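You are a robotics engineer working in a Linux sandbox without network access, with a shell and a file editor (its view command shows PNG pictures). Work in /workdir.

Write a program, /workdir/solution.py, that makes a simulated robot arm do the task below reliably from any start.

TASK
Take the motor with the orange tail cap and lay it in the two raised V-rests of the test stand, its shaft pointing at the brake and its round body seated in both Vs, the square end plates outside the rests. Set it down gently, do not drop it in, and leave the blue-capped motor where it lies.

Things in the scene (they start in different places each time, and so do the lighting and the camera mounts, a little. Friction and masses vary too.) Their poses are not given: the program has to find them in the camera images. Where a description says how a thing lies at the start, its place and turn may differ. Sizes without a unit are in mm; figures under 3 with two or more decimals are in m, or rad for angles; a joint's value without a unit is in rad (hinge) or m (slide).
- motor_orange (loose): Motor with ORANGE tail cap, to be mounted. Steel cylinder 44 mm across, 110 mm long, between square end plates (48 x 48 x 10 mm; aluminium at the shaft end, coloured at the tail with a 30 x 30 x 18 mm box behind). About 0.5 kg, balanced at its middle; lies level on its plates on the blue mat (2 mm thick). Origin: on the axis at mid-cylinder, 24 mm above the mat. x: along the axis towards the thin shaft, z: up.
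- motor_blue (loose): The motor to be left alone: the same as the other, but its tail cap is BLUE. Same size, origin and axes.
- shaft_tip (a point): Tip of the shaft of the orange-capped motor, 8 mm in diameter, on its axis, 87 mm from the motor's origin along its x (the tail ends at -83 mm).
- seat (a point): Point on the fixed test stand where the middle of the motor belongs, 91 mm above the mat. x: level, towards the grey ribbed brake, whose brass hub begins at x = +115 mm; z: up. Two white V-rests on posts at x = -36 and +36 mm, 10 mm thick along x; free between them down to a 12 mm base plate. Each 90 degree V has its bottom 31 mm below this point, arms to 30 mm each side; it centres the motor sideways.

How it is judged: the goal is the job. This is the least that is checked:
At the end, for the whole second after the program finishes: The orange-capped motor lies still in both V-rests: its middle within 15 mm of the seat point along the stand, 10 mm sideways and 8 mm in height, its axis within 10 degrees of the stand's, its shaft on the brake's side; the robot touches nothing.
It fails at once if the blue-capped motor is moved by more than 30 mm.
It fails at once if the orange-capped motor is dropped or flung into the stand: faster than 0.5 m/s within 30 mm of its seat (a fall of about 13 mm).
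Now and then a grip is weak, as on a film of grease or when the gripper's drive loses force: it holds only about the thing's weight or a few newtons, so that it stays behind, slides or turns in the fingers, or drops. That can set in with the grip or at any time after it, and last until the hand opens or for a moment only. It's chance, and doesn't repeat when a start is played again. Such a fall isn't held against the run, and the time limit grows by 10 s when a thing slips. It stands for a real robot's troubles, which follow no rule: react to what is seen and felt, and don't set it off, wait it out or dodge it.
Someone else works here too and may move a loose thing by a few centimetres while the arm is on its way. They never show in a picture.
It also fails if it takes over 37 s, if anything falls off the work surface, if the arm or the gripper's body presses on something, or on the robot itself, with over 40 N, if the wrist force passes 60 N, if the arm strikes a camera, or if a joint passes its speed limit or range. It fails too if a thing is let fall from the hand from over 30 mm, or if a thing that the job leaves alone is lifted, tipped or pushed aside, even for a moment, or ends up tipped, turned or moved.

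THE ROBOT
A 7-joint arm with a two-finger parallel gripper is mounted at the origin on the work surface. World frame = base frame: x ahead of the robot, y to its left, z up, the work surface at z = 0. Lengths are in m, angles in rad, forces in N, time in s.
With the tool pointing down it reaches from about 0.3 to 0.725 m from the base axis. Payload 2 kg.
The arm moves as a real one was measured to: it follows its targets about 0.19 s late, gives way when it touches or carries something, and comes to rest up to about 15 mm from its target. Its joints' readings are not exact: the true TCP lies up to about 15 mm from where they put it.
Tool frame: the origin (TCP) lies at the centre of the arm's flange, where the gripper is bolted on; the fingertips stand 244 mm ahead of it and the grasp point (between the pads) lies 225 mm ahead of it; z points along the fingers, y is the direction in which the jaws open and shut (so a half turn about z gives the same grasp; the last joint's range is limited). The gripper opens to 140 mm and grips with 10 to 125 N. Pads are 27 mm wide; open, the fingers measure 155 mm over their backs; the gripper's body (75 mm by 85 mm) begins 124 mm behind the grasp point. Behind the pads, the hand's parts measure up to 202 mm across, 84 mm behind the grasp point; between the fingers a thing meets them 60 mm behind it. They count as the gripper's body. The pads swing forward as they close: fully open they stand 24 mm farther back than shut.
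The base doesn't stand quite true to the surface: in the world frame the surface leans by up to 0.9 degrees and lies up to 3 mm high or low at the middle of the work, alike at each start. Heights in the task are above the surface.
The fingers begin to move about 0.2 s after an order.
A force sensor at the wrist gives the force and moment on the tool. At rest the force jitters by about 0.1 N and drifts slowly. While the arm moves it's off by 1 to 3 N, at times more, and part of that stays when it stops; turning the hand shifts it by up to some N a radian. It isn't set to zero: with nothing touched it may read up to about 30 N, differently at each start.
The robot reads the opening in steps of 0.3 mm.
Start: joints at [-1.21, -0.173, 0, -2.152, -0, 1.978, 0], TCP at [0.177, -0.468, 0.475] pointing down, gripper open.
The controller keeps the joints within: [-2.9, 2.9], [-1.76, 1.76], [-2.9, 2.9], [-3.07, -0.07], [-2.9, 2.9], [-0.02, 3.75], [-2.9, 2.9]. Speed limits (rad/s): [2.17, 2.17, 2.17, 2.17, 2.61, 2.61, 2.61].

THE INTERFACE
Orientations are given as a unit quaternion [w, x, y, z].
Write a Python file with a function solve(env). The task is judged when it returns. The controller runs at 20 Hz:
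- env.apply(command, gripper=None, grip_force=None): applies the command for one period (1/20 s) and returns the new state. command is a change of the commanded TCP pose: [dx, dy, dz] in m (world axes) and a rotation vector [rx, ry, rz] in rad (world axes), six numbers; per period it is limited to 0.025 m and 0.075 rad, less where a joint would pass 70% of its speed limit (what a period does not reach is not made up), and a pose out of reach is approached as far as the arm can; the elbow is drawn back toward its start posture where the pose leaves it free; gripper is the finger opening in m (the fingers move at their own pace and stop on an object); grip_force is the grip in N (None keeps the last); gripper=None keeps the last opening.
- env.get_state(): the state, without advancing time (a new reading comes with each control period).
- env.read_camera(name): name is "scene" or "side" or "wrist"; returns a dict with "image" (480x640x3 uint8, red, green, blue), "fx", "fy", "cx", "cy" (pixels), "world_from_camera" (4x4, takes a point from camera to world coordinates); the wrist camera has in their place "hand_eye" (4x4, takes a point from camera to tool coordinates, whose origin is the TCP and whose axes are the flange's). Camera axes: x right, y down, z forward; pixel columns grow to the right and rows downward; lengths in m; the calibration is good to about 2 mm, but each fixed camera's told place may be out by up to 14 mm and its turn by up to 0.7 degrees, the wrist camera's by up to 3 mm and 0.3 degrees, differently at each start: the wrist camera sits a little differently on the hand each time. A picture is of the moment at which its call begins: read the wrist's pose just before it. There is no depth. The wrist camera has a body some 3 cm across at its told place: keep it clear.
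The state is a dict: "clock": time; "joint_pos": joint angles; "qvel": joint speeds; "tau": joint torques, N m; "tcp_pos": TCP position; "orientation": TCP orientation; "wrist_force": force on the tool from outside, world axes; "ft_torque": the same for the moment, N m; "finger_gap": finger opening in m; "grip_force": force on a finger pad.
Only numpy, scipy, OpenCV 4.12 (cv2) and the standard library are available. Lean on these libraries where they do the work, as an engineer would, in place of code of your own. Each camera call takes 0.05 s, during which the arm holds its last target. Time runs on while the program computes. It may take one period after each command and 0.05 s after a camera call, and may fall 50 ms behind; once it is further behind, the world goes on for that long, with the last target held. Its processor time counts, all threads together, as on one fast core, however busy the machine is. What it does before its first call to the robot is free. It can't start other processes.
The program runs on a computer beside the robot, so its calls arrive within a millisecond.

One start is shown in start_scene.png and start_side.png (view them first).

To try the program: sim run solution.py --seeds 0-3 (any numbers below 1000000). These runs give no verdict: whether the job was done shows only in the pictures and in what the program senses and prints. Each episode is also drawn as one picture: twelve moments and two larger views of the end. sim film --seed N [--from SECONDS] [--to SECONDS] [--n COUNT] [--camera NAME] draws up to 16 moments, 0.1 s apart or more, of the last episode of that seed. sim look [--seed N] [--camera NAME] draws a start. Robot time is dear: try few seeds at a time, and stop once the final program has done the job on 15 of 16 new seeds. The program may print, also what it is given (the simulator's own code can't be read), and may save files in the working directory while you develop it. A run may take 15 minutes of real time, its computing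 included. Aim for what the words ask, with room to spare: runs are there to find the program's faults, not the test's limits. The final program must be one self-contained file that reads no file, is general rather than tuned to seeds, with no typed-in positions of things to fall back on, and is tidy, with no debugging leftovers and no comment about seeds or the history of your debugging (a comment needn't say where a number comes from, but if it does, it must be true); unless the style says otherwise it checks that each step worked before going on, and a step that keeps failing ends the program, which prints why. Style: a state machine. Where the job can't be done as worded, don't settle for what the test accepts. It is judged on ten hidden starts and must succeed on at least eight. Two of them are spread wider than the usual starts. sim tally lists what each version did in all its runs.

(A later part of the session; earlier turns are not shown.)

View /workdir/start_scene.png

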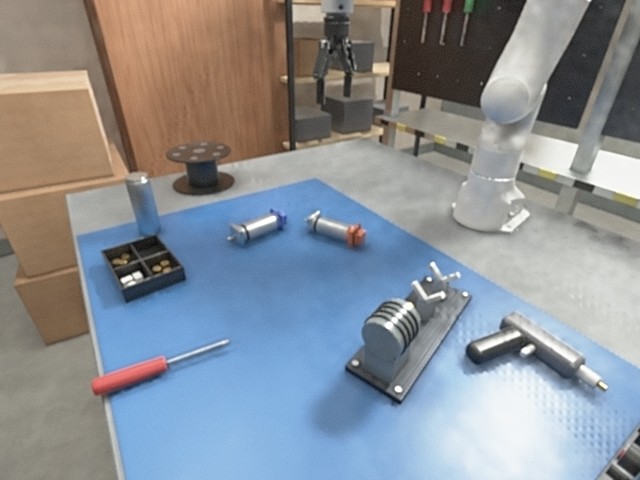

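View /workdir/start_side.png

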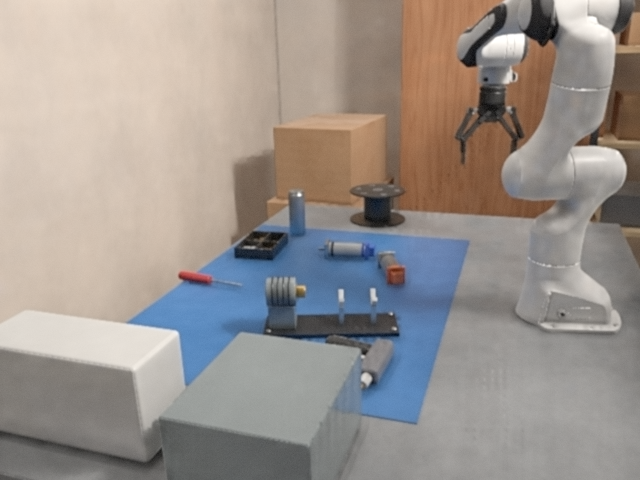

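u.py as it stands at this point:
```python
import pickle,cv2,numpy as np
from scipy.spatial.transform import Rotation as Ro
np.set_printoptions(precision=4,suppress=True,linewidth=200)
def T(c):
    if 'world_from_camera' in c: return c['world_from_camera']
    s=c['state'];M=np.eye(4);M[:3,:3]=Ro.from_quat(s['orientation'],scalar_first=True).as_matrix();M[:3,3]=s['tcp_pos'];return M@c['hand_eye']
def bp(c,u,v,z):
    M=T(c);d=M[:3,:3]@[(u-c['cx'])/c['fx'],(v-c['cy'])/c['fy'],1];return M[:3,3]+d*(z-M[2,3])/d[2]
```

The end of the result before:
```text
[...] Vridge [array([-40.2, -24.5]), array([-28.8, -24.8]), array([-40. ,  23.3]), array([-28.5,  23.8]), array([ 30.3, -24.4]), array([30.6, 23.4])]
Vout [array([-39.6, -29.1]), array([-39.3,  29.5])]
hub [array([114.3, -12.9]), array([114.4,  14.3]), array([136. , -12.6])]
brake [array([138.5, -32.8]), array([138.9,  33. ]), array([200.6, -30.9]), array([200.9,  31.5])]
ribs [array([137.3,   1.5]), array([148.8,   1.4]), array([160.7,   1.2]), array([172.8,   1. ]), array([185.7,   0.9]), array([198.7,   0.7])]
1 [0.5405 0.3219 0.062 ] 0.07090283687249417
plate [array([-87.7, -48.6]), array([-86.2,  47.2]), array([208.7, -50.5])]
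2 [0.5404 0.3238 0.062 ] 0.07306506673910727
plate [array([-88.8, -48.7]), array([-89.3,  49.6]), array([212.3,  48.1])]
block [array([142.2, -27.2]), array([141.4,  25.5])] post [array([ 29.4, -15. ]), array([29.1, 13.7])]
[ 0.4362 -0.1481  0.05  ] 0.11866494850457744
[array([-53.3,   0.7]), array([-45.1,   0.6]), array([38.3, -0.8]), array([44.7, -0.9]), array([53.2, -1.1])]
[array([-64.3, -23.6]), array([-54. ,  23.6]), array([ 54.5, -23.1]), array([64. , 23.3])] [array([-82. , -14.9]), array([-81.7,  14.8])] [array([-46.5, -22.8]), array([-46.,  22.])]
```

```bash
cd /workdir; cat > part1.py <<'E'
"""Lay the orange-capped motor in the V-rests of the test stand.

The fixed cameras give rough places. Edge models of the stand and the motors, fitted to wrist
pictures, give the exact ones. A state machine (class Job) picks, carries, seats and inspects,
and goes back to an earlier state when a check fails. Units: m, rad, N, s.
"""
import itertools
from collections import namedtuple

import cv2
import numpy as np
from scipy.optimize import least_squares
from scipy.spatial import ConvexHull
from scipy.spatial.transform import Rotation

cv2.setNumThreads(1)

MAT_Z = 0.002
LYING_Z = MAT_Z + 0.024          # axis of a motor that lies on the mat
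SEAT_Z = MAT_Z + 0.091
GRASP_DEPTH = 0.225              # flange to grasp point
REACH = (0.30, 0.71)
ORANGE_HUE, BLUE_HUE, BRASS_HUE = (7, 29), (221, 255), (32, 58)   # degrees


# ---------------------------------------------------------------- geometry

def pose(position, yaw=0.0, pitch=0.0, roll=0.0):
    matrix = np.eye(4)
    matrix[:3, :3] = Rotation.from_euler("ZYX", [yaw, pitch, roll]).as_matrix()
    matrix[:3, 3] = position
    return matrix


def transform(matrix, points):
    return points @ matrix[:3, :3].T + matrix[:3, 3]


def heading(matrix):
    """Yaw and pitch of a pose's x axis."""
    x, y, z = matrix[:3, 0]
    return np.arctan2(y, x), -np.arctan2(z, np.hypot(x, y))


def wrap(angle):
    return (angle + np.pi) % (2 * np.pi) - np.pi


def prism(x0, x1, section):
    """Corners of a solid with the given (y, z) section that runs along x. Takes mm."""
    return np.array([(x, y, z) for x in (x0, x1) for y, z in section]) / 1000


def box(x0, x1, half_width, z0, z1):
    return prism(x0, x1, itertools.chain.from_iterable(
        ((-half_width, z), (half_width, z)) for z in (z0, z1)).__iter__() if False else
        [(y, z) for y in (-half_width, half_width) for z in (z0, z1)])


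def cylinder(x0, x1, radius, sides=20):
    angles = np.arange(sides) * 2 * np.pi / sides
    return prism(x0, x1, radius * np.c_[np.cos(angles), np.sin(angles)])


class Model:
    """A rigid thing made of convex solids, with points sampled along their edges."""

    def __init__(self, solids, spacing):
        self.solids = solids
        planes, samples = [], []
        for corners in solids:
            hull = ConvexHull(corners)
            planes.append(np.unique(hull.equations.round(6), axis=0))
            for i, neighbours in enumerate(hull.neighbors):
                for j in neighbours[neighbours > i]:
                    first, second = hull.equations[[i, j], :3]
                    if first @ second > 0.999:
                        continue
                    a, b = corners[np.intersect1d(hull.simplices[i], hull.simplices[j])]
                    length = np.linalg.norm(b - a)
                    count = max(1, round(length / spacing))
                    samples += [(a + (b - a) * (k + 0.5) / count, (b - a) / length, first, second)
                                for k in range(count)]
        self.planes = np.vstack(planes)
        self.starts = np.cumsum([0] + [len(p) for p in planes[:-1]])
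        self.points, self.tangents, *self.faces = np.array(samples).transpose(1, 0, 2)
        self.sharp = (self.faces[0] * self.faces[1]).sum(1) < 0.8

    def hides(self, points, eye):
        """Which points a solid hides from the eye (all in the model's frame)."""
        height = points @ self.planes[:, :3].T + self.planes[:, 3] + 0.0004
        rate = (eye - points) @ self.planes[:, :3].T
        crossing = -height / np.where(rate == 0, 1e-12, rate)
        enter = np.maximum.reduceat(np.where(rate < 0, crossing, 0), self.starts, axis=1)
        leave = np.minimum.reduceat(np.where(rate >= 0, crossing, 1), self.starts, axis=1)
        return (np.maximum(enter, 0) < np.minimum(leave, 1)).any(1)

    def edges(self, eye):
        """Points and tangents of the creases and outlines that show from the eye."""
        front = [((eye - self.points) * face).sum(1) > 0 for face in self.faces]
        shown = np.flatnonzero((front[0] != front[1]) | (front[0] & self.sharp))
        shown = shown[~self.hides(self.points[shown], eye)]
        return self.points[shown], self.tangents[shown]

    def clearance(self, at, points):
        """Lower bound of the distance from world points to the model at the given pose."""
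        height = transform(np.linalg.inv(at), points) @ self.planes[:, :3].T + self.planes[:, 3]
        return np.maximum.reduceat(height, self.starts, axis=1).min()


def v_arm(x, side):
    section = [(0, -31), (24.5, -6.5), (30, -12), (5.5, -36.5)]
    return prism(x - 5, x + 5, [(side * y, z) for y, z in section])


CAP_SOLIDS = 3                   # the motor's first solids are the coloured ones
MOTOR = Model([box(-83, -65, 15, -15, 15), box(-65, -55, 24, -24, 24), cylinder(-55, -46, 22.4),
               cylinder(-46, 39, 22), cylinder(39, 45, 22.2), cylinder(45, 55, 22),
               box(55, 65, 24, -24, 24), cylinder(65, 87, 4, 8)], spacing=0.005)
STAND = Model([box(-87.5, 212.5, 50, -91, -79), box(140, 200, 27, -79, -25),
               cylinder(115, 137, 13, 12), cylinder(137, 203, 34)]
              + [box(x - 5, x + 5, 15, -79, -42) for x in (-36, 36)]
              + [v_arm(x, side) for x in (-36, 36) for side in (-1, 1)], spacing=0.006)


def hand_solids(gap):
    """Convex solids around the palm, the finger links and the pads, in the tool frame."""
    inner, tip = 500 * gap, 244 - 24 * (gap / 0.14) ** 2
    solids = [box(-40, 40, 65, 70, 102)]
    for side in (-1, 1):
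        pad = [(y, z) for y in (inner, inner + 9) for z in (tip - 70, tip)]
        links = [(10, 100), (inner + 2, tip - 62), (inner + 42, tip - 62), (inner + 48, 120), (65, 80)]
        solids += [prism(-half, half, [(side * y, z) for y, z in section])
                   for half, section in ((14, pad), (19, links))]
    return solids


# ---------------------------------------------------------------- vision

Fit = namedtuple("Fit", "pose score")
LEVEL = np.array([0.03, 0.03, 0.015, 0.01, 0.01, 0.3])   # how far a fit may stray: x y z, rx ry rz
LOOSE = np.array([0.03, 0.03, 0.03, 0.3, 0.3, 0.3])


class View:
    """One picture with its calibration. For the wrist camera, the hand is masked out."""

    def __init__(self, shot, tool=None, gap=None):
        self.tool = tool
        self.camera = shot["world_from_camera"] if tool is None else tool @ shot["hand_eye"]
        self.eye = self.camera[:3, 3]
        self.intrinsics = np.array([[shot["fx"], 0, shot["cx"]], [0, shot["fy"], shot["cy"]], [0, 0, 1]])
        self.projection = self.intrinsics @ np.linalg.inv(self.camera)[:3]
        image = cv2.GaussianBlur(shot["image"].astype(np.float32), (0, 0), 0.9)
        self.image = image / np.percentile(image[::8, ::8].max(2), 75)
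        self.hue, self.saturation, self.value = cv2.split(cv2.cvtColor(self.image, cv2.COLOR_RGB2HSV))
        self.clear = np.ones(image.shape[:2], np.uint8)
        if tool is not None:
            for corners in hand_solids(gap):
                self.fill(self.clear, transform(tool, corners), 0)
        gx, gy = (cv2.Sobel(self.image, cv2.CV_32F, *order, scale=1 / 8) for order in ((1, 0), (0, 1)))
        xx, yy, xy = (cv2.transform(p, np.ones((1, 3))) for p in (gx * gx, gy * gy, gx * gy))
        weight = self.clear / (xx + yy + 0.035 ** 2)
        self.edge_field = cv2.merge([(xx - yy) * weight, 2 * xy * weight])   # cos, sin of twice the angle

    def project(self, points):
        pixels = points @ self.projection[:, :3].T + self.projection[:, 3]
        return pixels[..., :2] / np.maximum(pixels[..., 2:], 1e-3)

    def on_plane(self, pixel, z):
        ray = self.camera[:3, :3] @ np.linalg.solve(self.intrinsics, [*pixel, 1])
        return self.eye + ray * (z - self.eye[2]) / min(ray[2], -1e-6)

    def fill(self, canvas, corners, value, origin=(0, 0)):
        outline = cv2.convexHull(np.round((self.project(corners) - origin) * 16).astype(np.int32))
        cv2.fillConvexPoly(canvas, outline, value, shift=4)

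    def colour_mask(self, hue, saturation=0.36):
        mask = (self.hue > hue[0]) & (self.hue < hue[1]) & (self.saturation > saturation) & (self.value > 0.2)
        return mask.astype(np.uint8) & self.clear

    def from_above(self, layer, z, corner, cell, size):
        """A picture layer resampled on a level grid at height z."""
        grid = np.array([[cell, 0, corner[0]], [0, cell, corner[1]], [0, 0, z], [0, 0, 1]])
        return cv2.warpPerspective(layer, self.projection @ grid, size,
                                   flags=cv2.INTER_LINEAR | cv2.WARP_INVERSE_MAP)

    def edges(self, model, at, cover=None):
        """Model points that show, with their image normals. cover: (model, pose) of a thing in front."""
        points, tangents = model.edges(transform(np.linalg.inv(at), self.eye))
        world = transform(at, points)
        pixels = self.project(world)
        along = self.project(transform(at, points + 0.001 * tangents)) - pixels
        normals = along[:, ::-1] * (1, -1) / (np.linalg.norm(along, axis=1, keepdims=True) + 1e-9)
        shown = sample(self.clear, pixels[None])[0] > 0
        if cover:
            local = np.linalg.inv(cover[1])
            shown &= ~cover[0].hides(transform(local, world), transform(local, self.eye))
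        return points[shown], normals[shown]


def sample(layer, pixels):
    return cv2.remap(layer, pixels.astype(np.float32), None, cv2.INTER_LINEAR)


def edge_scores(view, field, model, at, shifts=((0, 0, 0),), cover=None):
    """How well the picture's edges bear out the model (at most 1), for each shift of the pose."""
    points, normals = view.edges(model, at, cover)
    if len(points) < 25:
        return np.zeros(len(shifts))
    found = sample(field, view.project(transform(at, points) + np.asarray(shifts)[:, None]))
    nx, ny = normals.T
    return (found[..., 0] * (nx * nx - ny * ny) + found[..., 1] * 2 * nx * ny).mean(1)


def nudged(at, step):
    moved = at.copy()
    moved[:3, :3] = at[:3, :3] @ cv2.Rodrigues(step[3:])[0]
    moved[:3, 3] += step[:3]
    return moved


def refine(view, model, guess, spread, cover=None):
    """Fit the model's edges to the nearest strong edges in the picture."""
    step = np.zeros(6)
    for radius in (6, 4, 3, 2):
        at = nudged(guess, step)
        points, normals = view.edges(model, at, cover)
        if len(points) < 25:
            return Fit(guess, 0.0)
        pixels = view.project(transform(at, points))
        offsets = np.arange(-radius - 1, radius + 1.1, 0.5)
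        profile = sample(view.image, pixels[:, None] + offsets[:, None] * normals[:, None])
        contrast = np.linalg.norm(profile[:, 2:] - profile[:, :-2], axis=2)
        left, middle, right = contrast[:, :-2], contrast[:, 1:-1], contrast[:, 2:]
        offsets = offsets[2:-2]
        merit = (np.minimum(middle, 0.15) * np.exp(-(offsets / radius) ** 2)
                 * ((middle >= left) & (middle > right) & (middle > 0.03)))
        best = merit.argmax(1)
        peak = np.arange(len(best)), best
        between = 0.25 * (right - left)[peak] / np.maximum((2 * middle - left - right)[peak], 1e-6)
        target = (pixels * normals).sum(1) + offsets[best] + between
        weight = np.sqrt(merit[peak] / 0.15)

        def residuals(trial):
            error = (view.project(transform(nudged(guess, trial), points)) * normals).sum(1) - target
            softened = np.arcsinh(error * 4 / radius) * radius / 4
            return np.r_[weight * softened, 2 * trial / spread]

        step = least_squares(residuals, step, x_scale=spread, method="lm", ftol=1e-3).x
    at = nudged(guess, step)
    return Fit(at, edge_scores(view, view.edge_field, model, at, cover=cover)[0])


def best_fit(fits):
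    return max(fits, key=lambda fit: fit.score, default=Fit(None, 0.0))


def stand_near(view, guess, span):
    """Search a span around a rough pose of the stand, then fit it."""
    field = cv2.GaussianBlur(view.edge_field, (0, 0), 1.5)
    steps = np.arange(-span, span + 0.001, 0.003)
    shifts = np.array(list(itertools.product(steps, steps, [0])))
    trials = []
    for turn in np.arange(-3, 4) * 0.035:
        at = pose(guess[:3, 3], heading(guess)[0] + turn)
        scores = edge_scores(view, field, STAND, at, shifts)
        at[:3, 3] += shifts[scores.argmax()]
        trials.append(Fit(at, scores.max()))
    return refine(view, STAND, best_fit(trials).pose, LEVEL)


def find_stand(view):
    """Match a plan of the stand (dark plate on blue, white Vs, brass hub) over the whole table."""
    cell, corner, size, half = 0.006, np.array([0.0, -0.75]), (165, 250), 42
    blue = np.clip((view.image[..., 2] - view.image[..., 0]) / (0.3 * view.value + 0.02), 0, 1)
    dark = (1 - blue) * np.clip(2 - 2 * view.value, 0, 1)
    white = (1 - blue) * np.clip(cv2.morphologyEx(view.value, cv2.MORPH_TOPHAT, np.ones((15, 15))) * 4, 0, 1)
    brass = view.colour_mask(BRASS_HUE).astype(np.float32)
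    x, y = np.meshgrid(*[np.arange(-half, half + 1) * cell] * 2)
    y = abs(y)
    plate = (abs(x - 0.0625) < 0.15) & (y < 0.05)
    border = (abs(x - 0.0625) < 0.175) & (y < 0.075) & ~plate
    rests = (abs(abs(x) - 0.036) < 0.007) & (y < 0.03)
    hub = (abs(x - 0.126) < 0.012) & (y < 0.013)
    cues = [(dark, 0.014, plate, 1.0), (blue - dark, 0.008, border, 0.6),
            (white, SEAT_Z - 0.018, rests, 0.8), (brass, SEAT_Z, hub, 0.4)]
    cues = [(view.from_above(layer * view.clear, z, corner, cell, size), np.float32(shape * weight / shape.sum()))
            for layer, z, shape, weight in cues]
    trials = []
    for degrees in range(0, 360, 10):
        turn = cv2.getRotationMatrix2D((half, half), -degrees, 1)
        match = sum(cv2.filter2D(plan, -1, cv2.warpAffine(shape, turn, shape.shape), borderType=cv2.BORDER_CONSTANT)
                    for plan, shape in cues)
        _, score, _, spot = cv2.minMaxLoc(match)
        trials.append(Fit(pose([*(corner + cell * np.array(spot)), SEAT_Z], np.radians(degrees)), score))
    trials.sort(key=lambda fit: -fit.score)
    return best_fit(stand_near(view, trial.pose, 0.015) for trial in trials[:3])


class Cap:
    """A coloured patch of a picture that may be a motor's tail cap."""

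    def __init__(self, view, mask):
        self.view = view
        x, y, w, h = cv2.boundingRect(mask)
        margin = max(w, h)
        self.origin = np.array([max(x - margin, 0), max(y - margin, 0)])
        window = np.s_[self.origin[1]:y + h + margin, self.origin[0]:x + w + margin]
        self.mask, self.clear = mask[window], view.clear[window]
        self.centre, self.area = self.measure(self.mask)

    def measure(self, mask):
        moments = cv2.moments(mask)
        area = max(moments["m00"], 1)
        return self.origin + np.array([moments["m10"], moments["m01"]]) / area, area

    def expected(self, at):
        """The patch that a motor at this pose would show."""
        canvas = np.zeros_like(self.mask)
        eye_x = transform(np.linalg.inv(at), self.view.eye)[0]
        distance = [max(s[0, 0] - eye_x, eye_x - s[-1, 0]) for s in MOTOR.solids]
        for i in np.argsort(distance)[::-1]:
            self.view.fill(canvas, transform(at, MOTOR.solids[i]), int(i < CAP_SOLIDS), self.origin)
        return canvas & self.clear

    def overlap(self, at):
        expected = self.expected(at)
        return (expected & self.mask).sum() / (expected | self.mask).sum()

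    def explain(self, at, keep_height):
        """Shift a motor pose, unturned, so that its cap covers this patch."""
        view, at = self.view, at.copy()
        cap = transform(at, np.array([-0.064, 0, 0]))
        goal = view.on_plane(self.centre, cap[2])
        for _ in range(1 if keep_height else 2):
            at[:3, 3] += goal - cap
            cap = goal
            centre, area = self.measure(self.expected(at))
            goal = view.on_plane(view.project(cap) + self.centre - centre, cap[2])
            if not keep_height:
                goal = view.eye + (goal - view.eye) * np.sqrt(area / self.area)
        at[:3, 3] += goal - cap
        return at


def find_caps(view, hue):
    """Patches of the colour that lie over the robot's work area and are about the size of a cap."""
    mask = cv2.morphologyEx(view.colour_mask(hue), cv2.MORPH_OPEN, np.ones((3, 3)))
    count, labels, stats, centres = cv2.connectedComponentsWithStats(cv2.dilate(mask, np.ones((5, 5))))
    caps = []
    for label in 1 + np.argsort(-stats[1:, cv2.CC_STAT_AREA]):
        spot = view.on_plane(centres[label], LYING_Z)
        size = np.sqrt(stats[label, cv2.CC_STAT_AREA]) * np.linalg.norm(spot - view.eye) / view.intrinsics[0, 0]
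        if spot[0] > 0.1 and np.hypot(*spot[:2]) < 0.85 and 0.025 < size < 0.16:
            caps.append(Cap(view, mask & (labels == label)))
    return caps[:3]


def find_motor(view, hue, guesses, spread=LEVEL):
    """Best motor pose over the caps in view. Guesses give turn and height; the cap gives the place."""
    field = cv2.GaussianBlur(view.edge_field, (0, 0), 1.5)
    trials = []
    for cap in find_caps(view, hue):
        for guess in guesses:
            at = cap.explain(guess, keep_height=spread is LEVEL)
            trials.append((edge_scores(view, field, MOTOR, at)[0] * cap.overlap(at), cap, at))
    trials.sort(key=lambda trial: -trial[0])
    fits = []
    for _, cap, at in trials[:3 if spread is LEVEL else 6]:
        fit = refine(view, MOTOR, at, spread)
        fits.append(Fit(fit.pose, fit.score * cap.overlap(fit.pose)))
    return best_fit(fits)


ON_THE_MAT = [pose([0, 0, LYING_Z], yaw) for yaw in np.radians(np.arange(0, 360, 10))]
E
python3 - <<'E'
s=open('/workdir/part1.py').read()
a=s.index("    return prism(x0, x1, itertools.chain");b=s.index("def cylinder")
s=s[:a]+"    return prism(x0, x1, [(y, z) for y in (-half_width, half_width) for z in (z0, z1)])\n\n\n"+s[b:]
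open('/workdir/part1.py','w').write(s)
E
cat > tv.py <<'E'
import pickle,glob,time,sys,importlib
from u import *
S=importlib.import_module(__import__('os').environ.get('MOD','part1'))
globals().update({k:v for k,v in vars(S).items() if not k.startswith('__')})
def mk(c):
    if 'hand_eye' in c:
        s=c['state'];M=np.eye(4);M[:3,:3]=Ro.from_quat(s['orientation'],scalar_first=True).as_matrix();M[:3,3]=s['tcp_pos']
        return View(c,M,s['finger_gap'])
    return View(c)
def draw(c,v,items,f=1):
    im=cv2.resize(c['image'][...,::-1],None,fx=f,fy=f,interpolation=cv2.INTER_CUBIC)
    for k in cv2.findContours(cv2.resize(v.clear,None,fx=f,fy=f),cv2.RETR_LIST,cv2.CHAIN_APPROX_NONE)[0]: cv2.drawContours(im,[k],-1,(255,0,255),1)
    for m,fit,col in items:
        if fit.pose is None: continue
        p,n=v.edges(m,fit.pose)
        for q in (v.project(transform(fit.pose,p))+.5)*f-.5: cv2.circle(im,tuple(np.round(q).astype(int)),f//2,col,-1)
    return im
def d(fit): return 'none' if fit.pose is None else '%s %s %.2f'%((fit.pose[:3,3]*1000).round(1),np.degrees(Ro.from_matrix(fit.pose[:3,:3]).as_euler('ZYX')).round(1),fit.score)
def sheet(ims,n,name='m.png'):
    ims=ims+[ims[0]*0]*(-len(ims)%n); cv2.imwrite(name,np.vstack([np.hstack(ims[i:i+n]) for i in range(0,len(ims),n)]))
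E
cat > t1.py <<'E'
from tv import *
ims=[]
for g in sorted(glob.glob('data/fix*')):
    for c in pickle.load(open(g,'rb')):
        t0=time.process_time();v=mk(c);t1=time.process_time();st=find_stand(v);t2=time.process_time();o=find_motor(v,ORANGE_HUE,ON_THE_MAT);t3=time.process_time();b=find_motor(v,BLUE_HUE,ON_THE_MAT)
        print(c['name'][:2],d(st),'|',d(o),'|',d(b),np.round([t1-t0,t2-t1,t3-t2],2))
        if c['name']=='scene': ims.append(draw(c,v,[(STAND,st,(0,255,0)),(MOTOR,o,(0,255,255)),(MOTOR,b,(0,0,255))])[150:,60:560])
sheet(ims,4)
E
OPENBLAS_NUM_THREADS=1 python3 t1.py
```

View /workdir/m.png

```text
sc [591.8 180.5  88.6] [-7.1  0.8  0.4] 0.62 | [ 505.3 -287.6   15.9] [-162.5    0.1    0. ] 0.20 | [493.8 -15.   18.8] [-28.5  -0.    0. ] 0.18 [0.03 0.72 0.15]
si [614.  176.8  86.1] [-6.5 -0.2  0.3] 0.51 | [ 632.9 -298.7   27. ] [-39.3   0.   -0. ] 0.02 | [517.2   2.   23.1] [-19.9  -0.    0. ] 0.18 [0.02 0.74 0.15]
sc [ 826.8 -103.9   90.4] [-72.8  -0.   -0. ] 0.06 | [657.3  42.   23.4] [71.4 -0.   0. ] 0.08 | [ 587.2 -292.7   17. ] [-13.1  -0.1  -0. ] 0.18 [0.02 0.71 0.14]
si [ 655.9 -546.6   91.5] [-166.2    0.1    0. ] 0.12 | [629.6 -85.2  23.5] [-122.6    0.    -0. ] 0.02 | [ 609.7 -291.8   21.9] [-21.  -0.  -0.] 0.15 [0.02 0.71 0.14]
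sc [528.3 336.7  81.3] [-13.3   0.4   0.5] 0.53 | none | [ 564.6 -215.4   14.2] [21.6 -0.  -0. ] 0.17 [0.01 0.7  0.  ]
si [751.5 189.9  96.4] [-58.8   0.    0.2] 0.14 | [466.8 -37.2  19.7] [40.7  0.  -0. ] 0.07 | [ 558.1 -201.7   20.5] [18.5 -0.1 -0. ] 0.13 [0.02 0.7  0.15]
sc [608.6 309.7  97.6] [-14.2   0.6   0.4] 0.62 | [ 547.8 -274.7   26.1] [3.6 0.1 0. ] 0.06 | [558.7 -28.1  17.9] [-39.1  -0.1   0. ] 0.13 [0.02 0.72 0.14]
si [800.9 215.6  94.5] [126.9  -0.1  -0.1] 0.20 | [ 548.1 -230.8   12.6] [ 5.6  0.1 -0. ] 0.12 | [554.1  25.9  21.5] [-45.8  -0.    0. ] 0.24 [0.01 0.69 0.15]
sc [647.  125.2  85.5] [11.8 -0.3  0.2] 0.51 | [ 497.5 -123.3   23.6] [-122.3    0.     0. ] 0.33 | [ 453.9 -272.4   13.1] [-23.8  -0.1  -0. ] 0.10 [0.01 0.72 0.14]
si [665.  135.   65.2] [13.4 -0.2  0.3] 0.49 | [489.  -53.9  21.3] [-129.8    0.1   -0. ] 0.17 | [ 460.4 -180.1   19.7] [-20.9   0.1   0. ] 0.15 [0.02 0.73 0.16]
sc [490.5 183.6  86.9] [-9.7 -0.1  0.3] 0.53 | [ 474.  -297.2   23.2] [-121.2    0.1    0. ] 0.15 | [547.  -77.5   9.5] [-9.8 -0.1  0. ] 0.10 [0.01 0.59 0.14]
si [498.9 184.5  77.6] [-9.   0.1  0.4] 0.48 | [ 473.9 -261.7   24.1] [-115.7    0.1   -0. ] 0.18 | [548.3 -40.1  16.6] [-10.    0.1   0. ] 0.10 [0.01 0.53 0.09]
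sc [595.2 311.8  92. ] [-1.1 -0.   0.4] 0.53 | [633.6  69.1  21.8] [-79.3  -0.1   0. ] 0.21 | [ 573.2 -277.6   18.8] [ 9.9 -0.1 -0. ] 0.16 [0.02 0.55 0.1 ]
si [596.1 305.5  93.9] [-2.1 -0.3  0.5] 0.31 | [635.5  50.7  25.7] [-80.1   0.1   0. ] 0.33 | [ 562.9 -275.6   23.3] [ 8.5 -0.1  0. ] 0.10 [0.01 0.53 0.09]
sc [624.8 329.   84.5] [-10.1   0.1   0.1] 0.53 | [610.4 -92.3  18.3] [-97.5  -0.   -0. ] 0.23 | [ 535.4 -283.3   18.7] [-16.3  -0.   -0. ] 0.09 [0.01 0.5  0.09]
si [807.8 -58.8  90.5] [-81.5   0.3  -0. ] 0.05 | [ 635.  -105.2   17.8] [-95.4   0.1  -0. ] 0.18 | [ 556.3 -269.4   24.1] [-7.6  0.1  0. ] 0.16 [0.01 0.46 0.11]
sc [ 813.3 -136.8   77.4] [-94.    0.1   0.2] 0.04 | [ 515.7 -193.8   21.3] [-92.6  -0.1   0. ] 0.24 | [527.6 -54.5  13.5] [17.7 -0.2 -0. ] 0.07 [0.01 0.51 0.13]
si [575.6 262.4  82.9] [17.4 -0.1  0.3] 0.35 | [ 498.1 -215.6   21.9] [-90.5   0.    0. ] 0.16 | [515.6 -64.8  14.1] [15.4  0.   0. ] 0.10 [0.01 0.52 0.1 ]
sc [529.6 321.3  92.9] [-4.3  0.3  0.3] 0.57 | [ 442.6 -144.7   28.2] [33.6  0.2 -0. ] 0.09 | [ 536.6 -253.8   19.4] [-18.6  -0.   -0. ] 0.16 [0.01 0.5  0.09]
si [ 812.7 -271.9   95.8] [107.6  -0.    0. ] 0.19 | [ 432.1 -122.6   20.4] [35.2 -0.1 -0. ] 0.14 | [ 533.2 -228.8   14.9] [-19.5   0.2   0. ] 0.12 [0.01 0.49 0.11]
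sc [551.6 159.   79.1] [-11.9  -0.1   0.4] 0.56 | [ 700.6 -124.9   21. ] [-120.5   -0.     0. ] 0.25 | [ 574.2 -227.1   24. ] [19.8 -0.   0. ] 0.07 [0.01 0.54 0.12]
si [555.6 167.5  80.3] [-12.    0.1   0.3] 0.53 | [698.2 -98.7  20.8] [-115.7    0.1    0. ] 0.19 | [ 553.9 -236.4   17.5] [12.2 -0.1  0. ] 0.07 [0.01 0.57 0.1 ]
sc [612.5 153.3  95.2] [-11.    0.2   0.4] 0.56 | none | [541.7 -94.8  21. ] [-13.4   0.1   0. ] 0.09 [0.01 0.57 0.  ]
si [622.1 156.5  77.1] [-11.7   0.2   0.3] 0.48 | [ 579.8 -256.3   19.2] [46.  -0.1  0. ] 0.04 | [548.2 -36.6  20. ] [-5.3  0.1  0. ] 0.12 [0.01 0.51 0.09]
sc [452.7 298.5  82.6] [15.5  0.2  0.4] 0.50 | none | [ 539.5 -228.7   28.5] [-34.   -0.1  -0. ] 0.05 [0.01 0.54 0.  ]
si [ 863. -335.  101.] [83.7  0.2  0. ] 0.15 | [ 529.6 -529.7   26. ] [52.9 -0.  -0. ] 0.04 | [ 534.1 -251.1   25.8] [-35.2  -0.2   0. ] 0.16 [0.01 0.48 0.09]
sc [557.4 218.5  80.2] [-11.7   0.2   0.2] 0.61 | [ 589.9 -197.7   10.2] [-55.1   0.1   0. ] 0.21 | [553.1   9.   12.2] [-7.1 -0.1  0. ] 0.17 [0.01 0.49 0.09]
si [584.3 216.7  82.9] [-11.9  -0.1   0.2] 0.53 | [ 609.1 -179.8   23.8] [-54.5   0.1   0. ] 0.33 | [569.4  16.8  21.5] [-8.2 -0.  -0. ] 0.15 [0.01 0.47 0.09]
sc [553.4 150.3  88.7] [-1.7 -0.1  0.2] 0.56 | [449.1 -17.5  21.7] [69.4  0.1  0. ] 0.12 | [ 574.3 -307.5   14.9] [-4.5 -0.1  0. ] 0.09 [0.01 0.49 0.09]
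si [551.4 133.9  94.4] [-1.8 -0.2  0.3] 0.54 | [447.  -46.   23.7] [67.2  0.2 -0. ] 0.09 | [ 572.  -352.8   28.2] [-13.9   0.    0. ] 0.11 [0.01 0.47 0.08]
sc [522.3 261.   82.1] [5.6 0.4 0.4] 0.60 | [ 514.2 -237.7   21.7] [-93.3   0.1  -0. ] 0.32 | [502.4 -70.9  18.1] [12. -0. -0.] 0.10 [0.01 0.46 0.09]
si [534.  245.3  95.4] [ 5.3 -0.3  0.3] 0.34 | [ 519.8 -286.5   26.5] [-93.5   0.   -0. ] 0.27 | [503.6 -82.2  30.8] [15.1 -0.  -0. ] 0.07 [0.01 0.46 0.08]
sc [431.2 369.5  87.1] [-5.9  0.3  0.4] 0.60 | [ 483.5 -167.7   17.6] [-93.3   0.1   0. ] 0.31 | [497.2   2.7  20.2] [ 6.4 -0.  -0. ] 0.09 [0.01 0.47 0.09]
si [484.5  68.2  92.5] [-132.4   -0.     0. ] 0.00 | [ 496.7 -170.7   22.8] [-91.1   0.2  -0. ] 0.30 | [473.  -71.6  23.8] [-60.3   0.   -0. ] 0.04 [0.01 0.5  0.1 ]
sc [864.1 -45.1  89.3] [-93.6   0.   -0.2] 0.11 | none | [438.4 -25.8  10.6] [11.5 -0.1 -0. ] 0.14 [0.01 0.49 0.  ]
si [498.3 104.2  95.8] [-2.6 -0.3  0.3] 0.52 | none | [443.4 -41.8  17.9] [27.4 -0.2  0. ] 0.07 [0.01 0.46 0.  ]
sc [480.2 350.8  89.3] [-12.2   0.7   0.4] 0.53 | none | [ 473.9 -219.5   18.2] [11.1  0.  -0. ] 0.10 [0.01 0.5  0.  ]
si [836.3 -62.9  90.8] [-107.    -0.1    0.1] 0.10 | none | [ 451.3 -121.2   23.2] [75.   0.1  0. ] 0.07 [0.01 0.45 0.  ]
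sc [561.8 346.8  92.9] [-165.9   -0.1   -0. ] 0.16 | none | [ 516.5 -269.7   16. ] [-3.3 -0.1  0. ] 0.09 [0.01 0.47 0.  ]
si [ 641.2 -554.2   94.4] [-122.8   -0.    -0. ] 0.15 | [637.7 -38.1  23. ] [-24.9  -0.    0. ] 0.11 | [ 509.7 -282.5   22.1] [-1.9  0.1  0. ] 0.12 [0.01 0.46 0.08]
```

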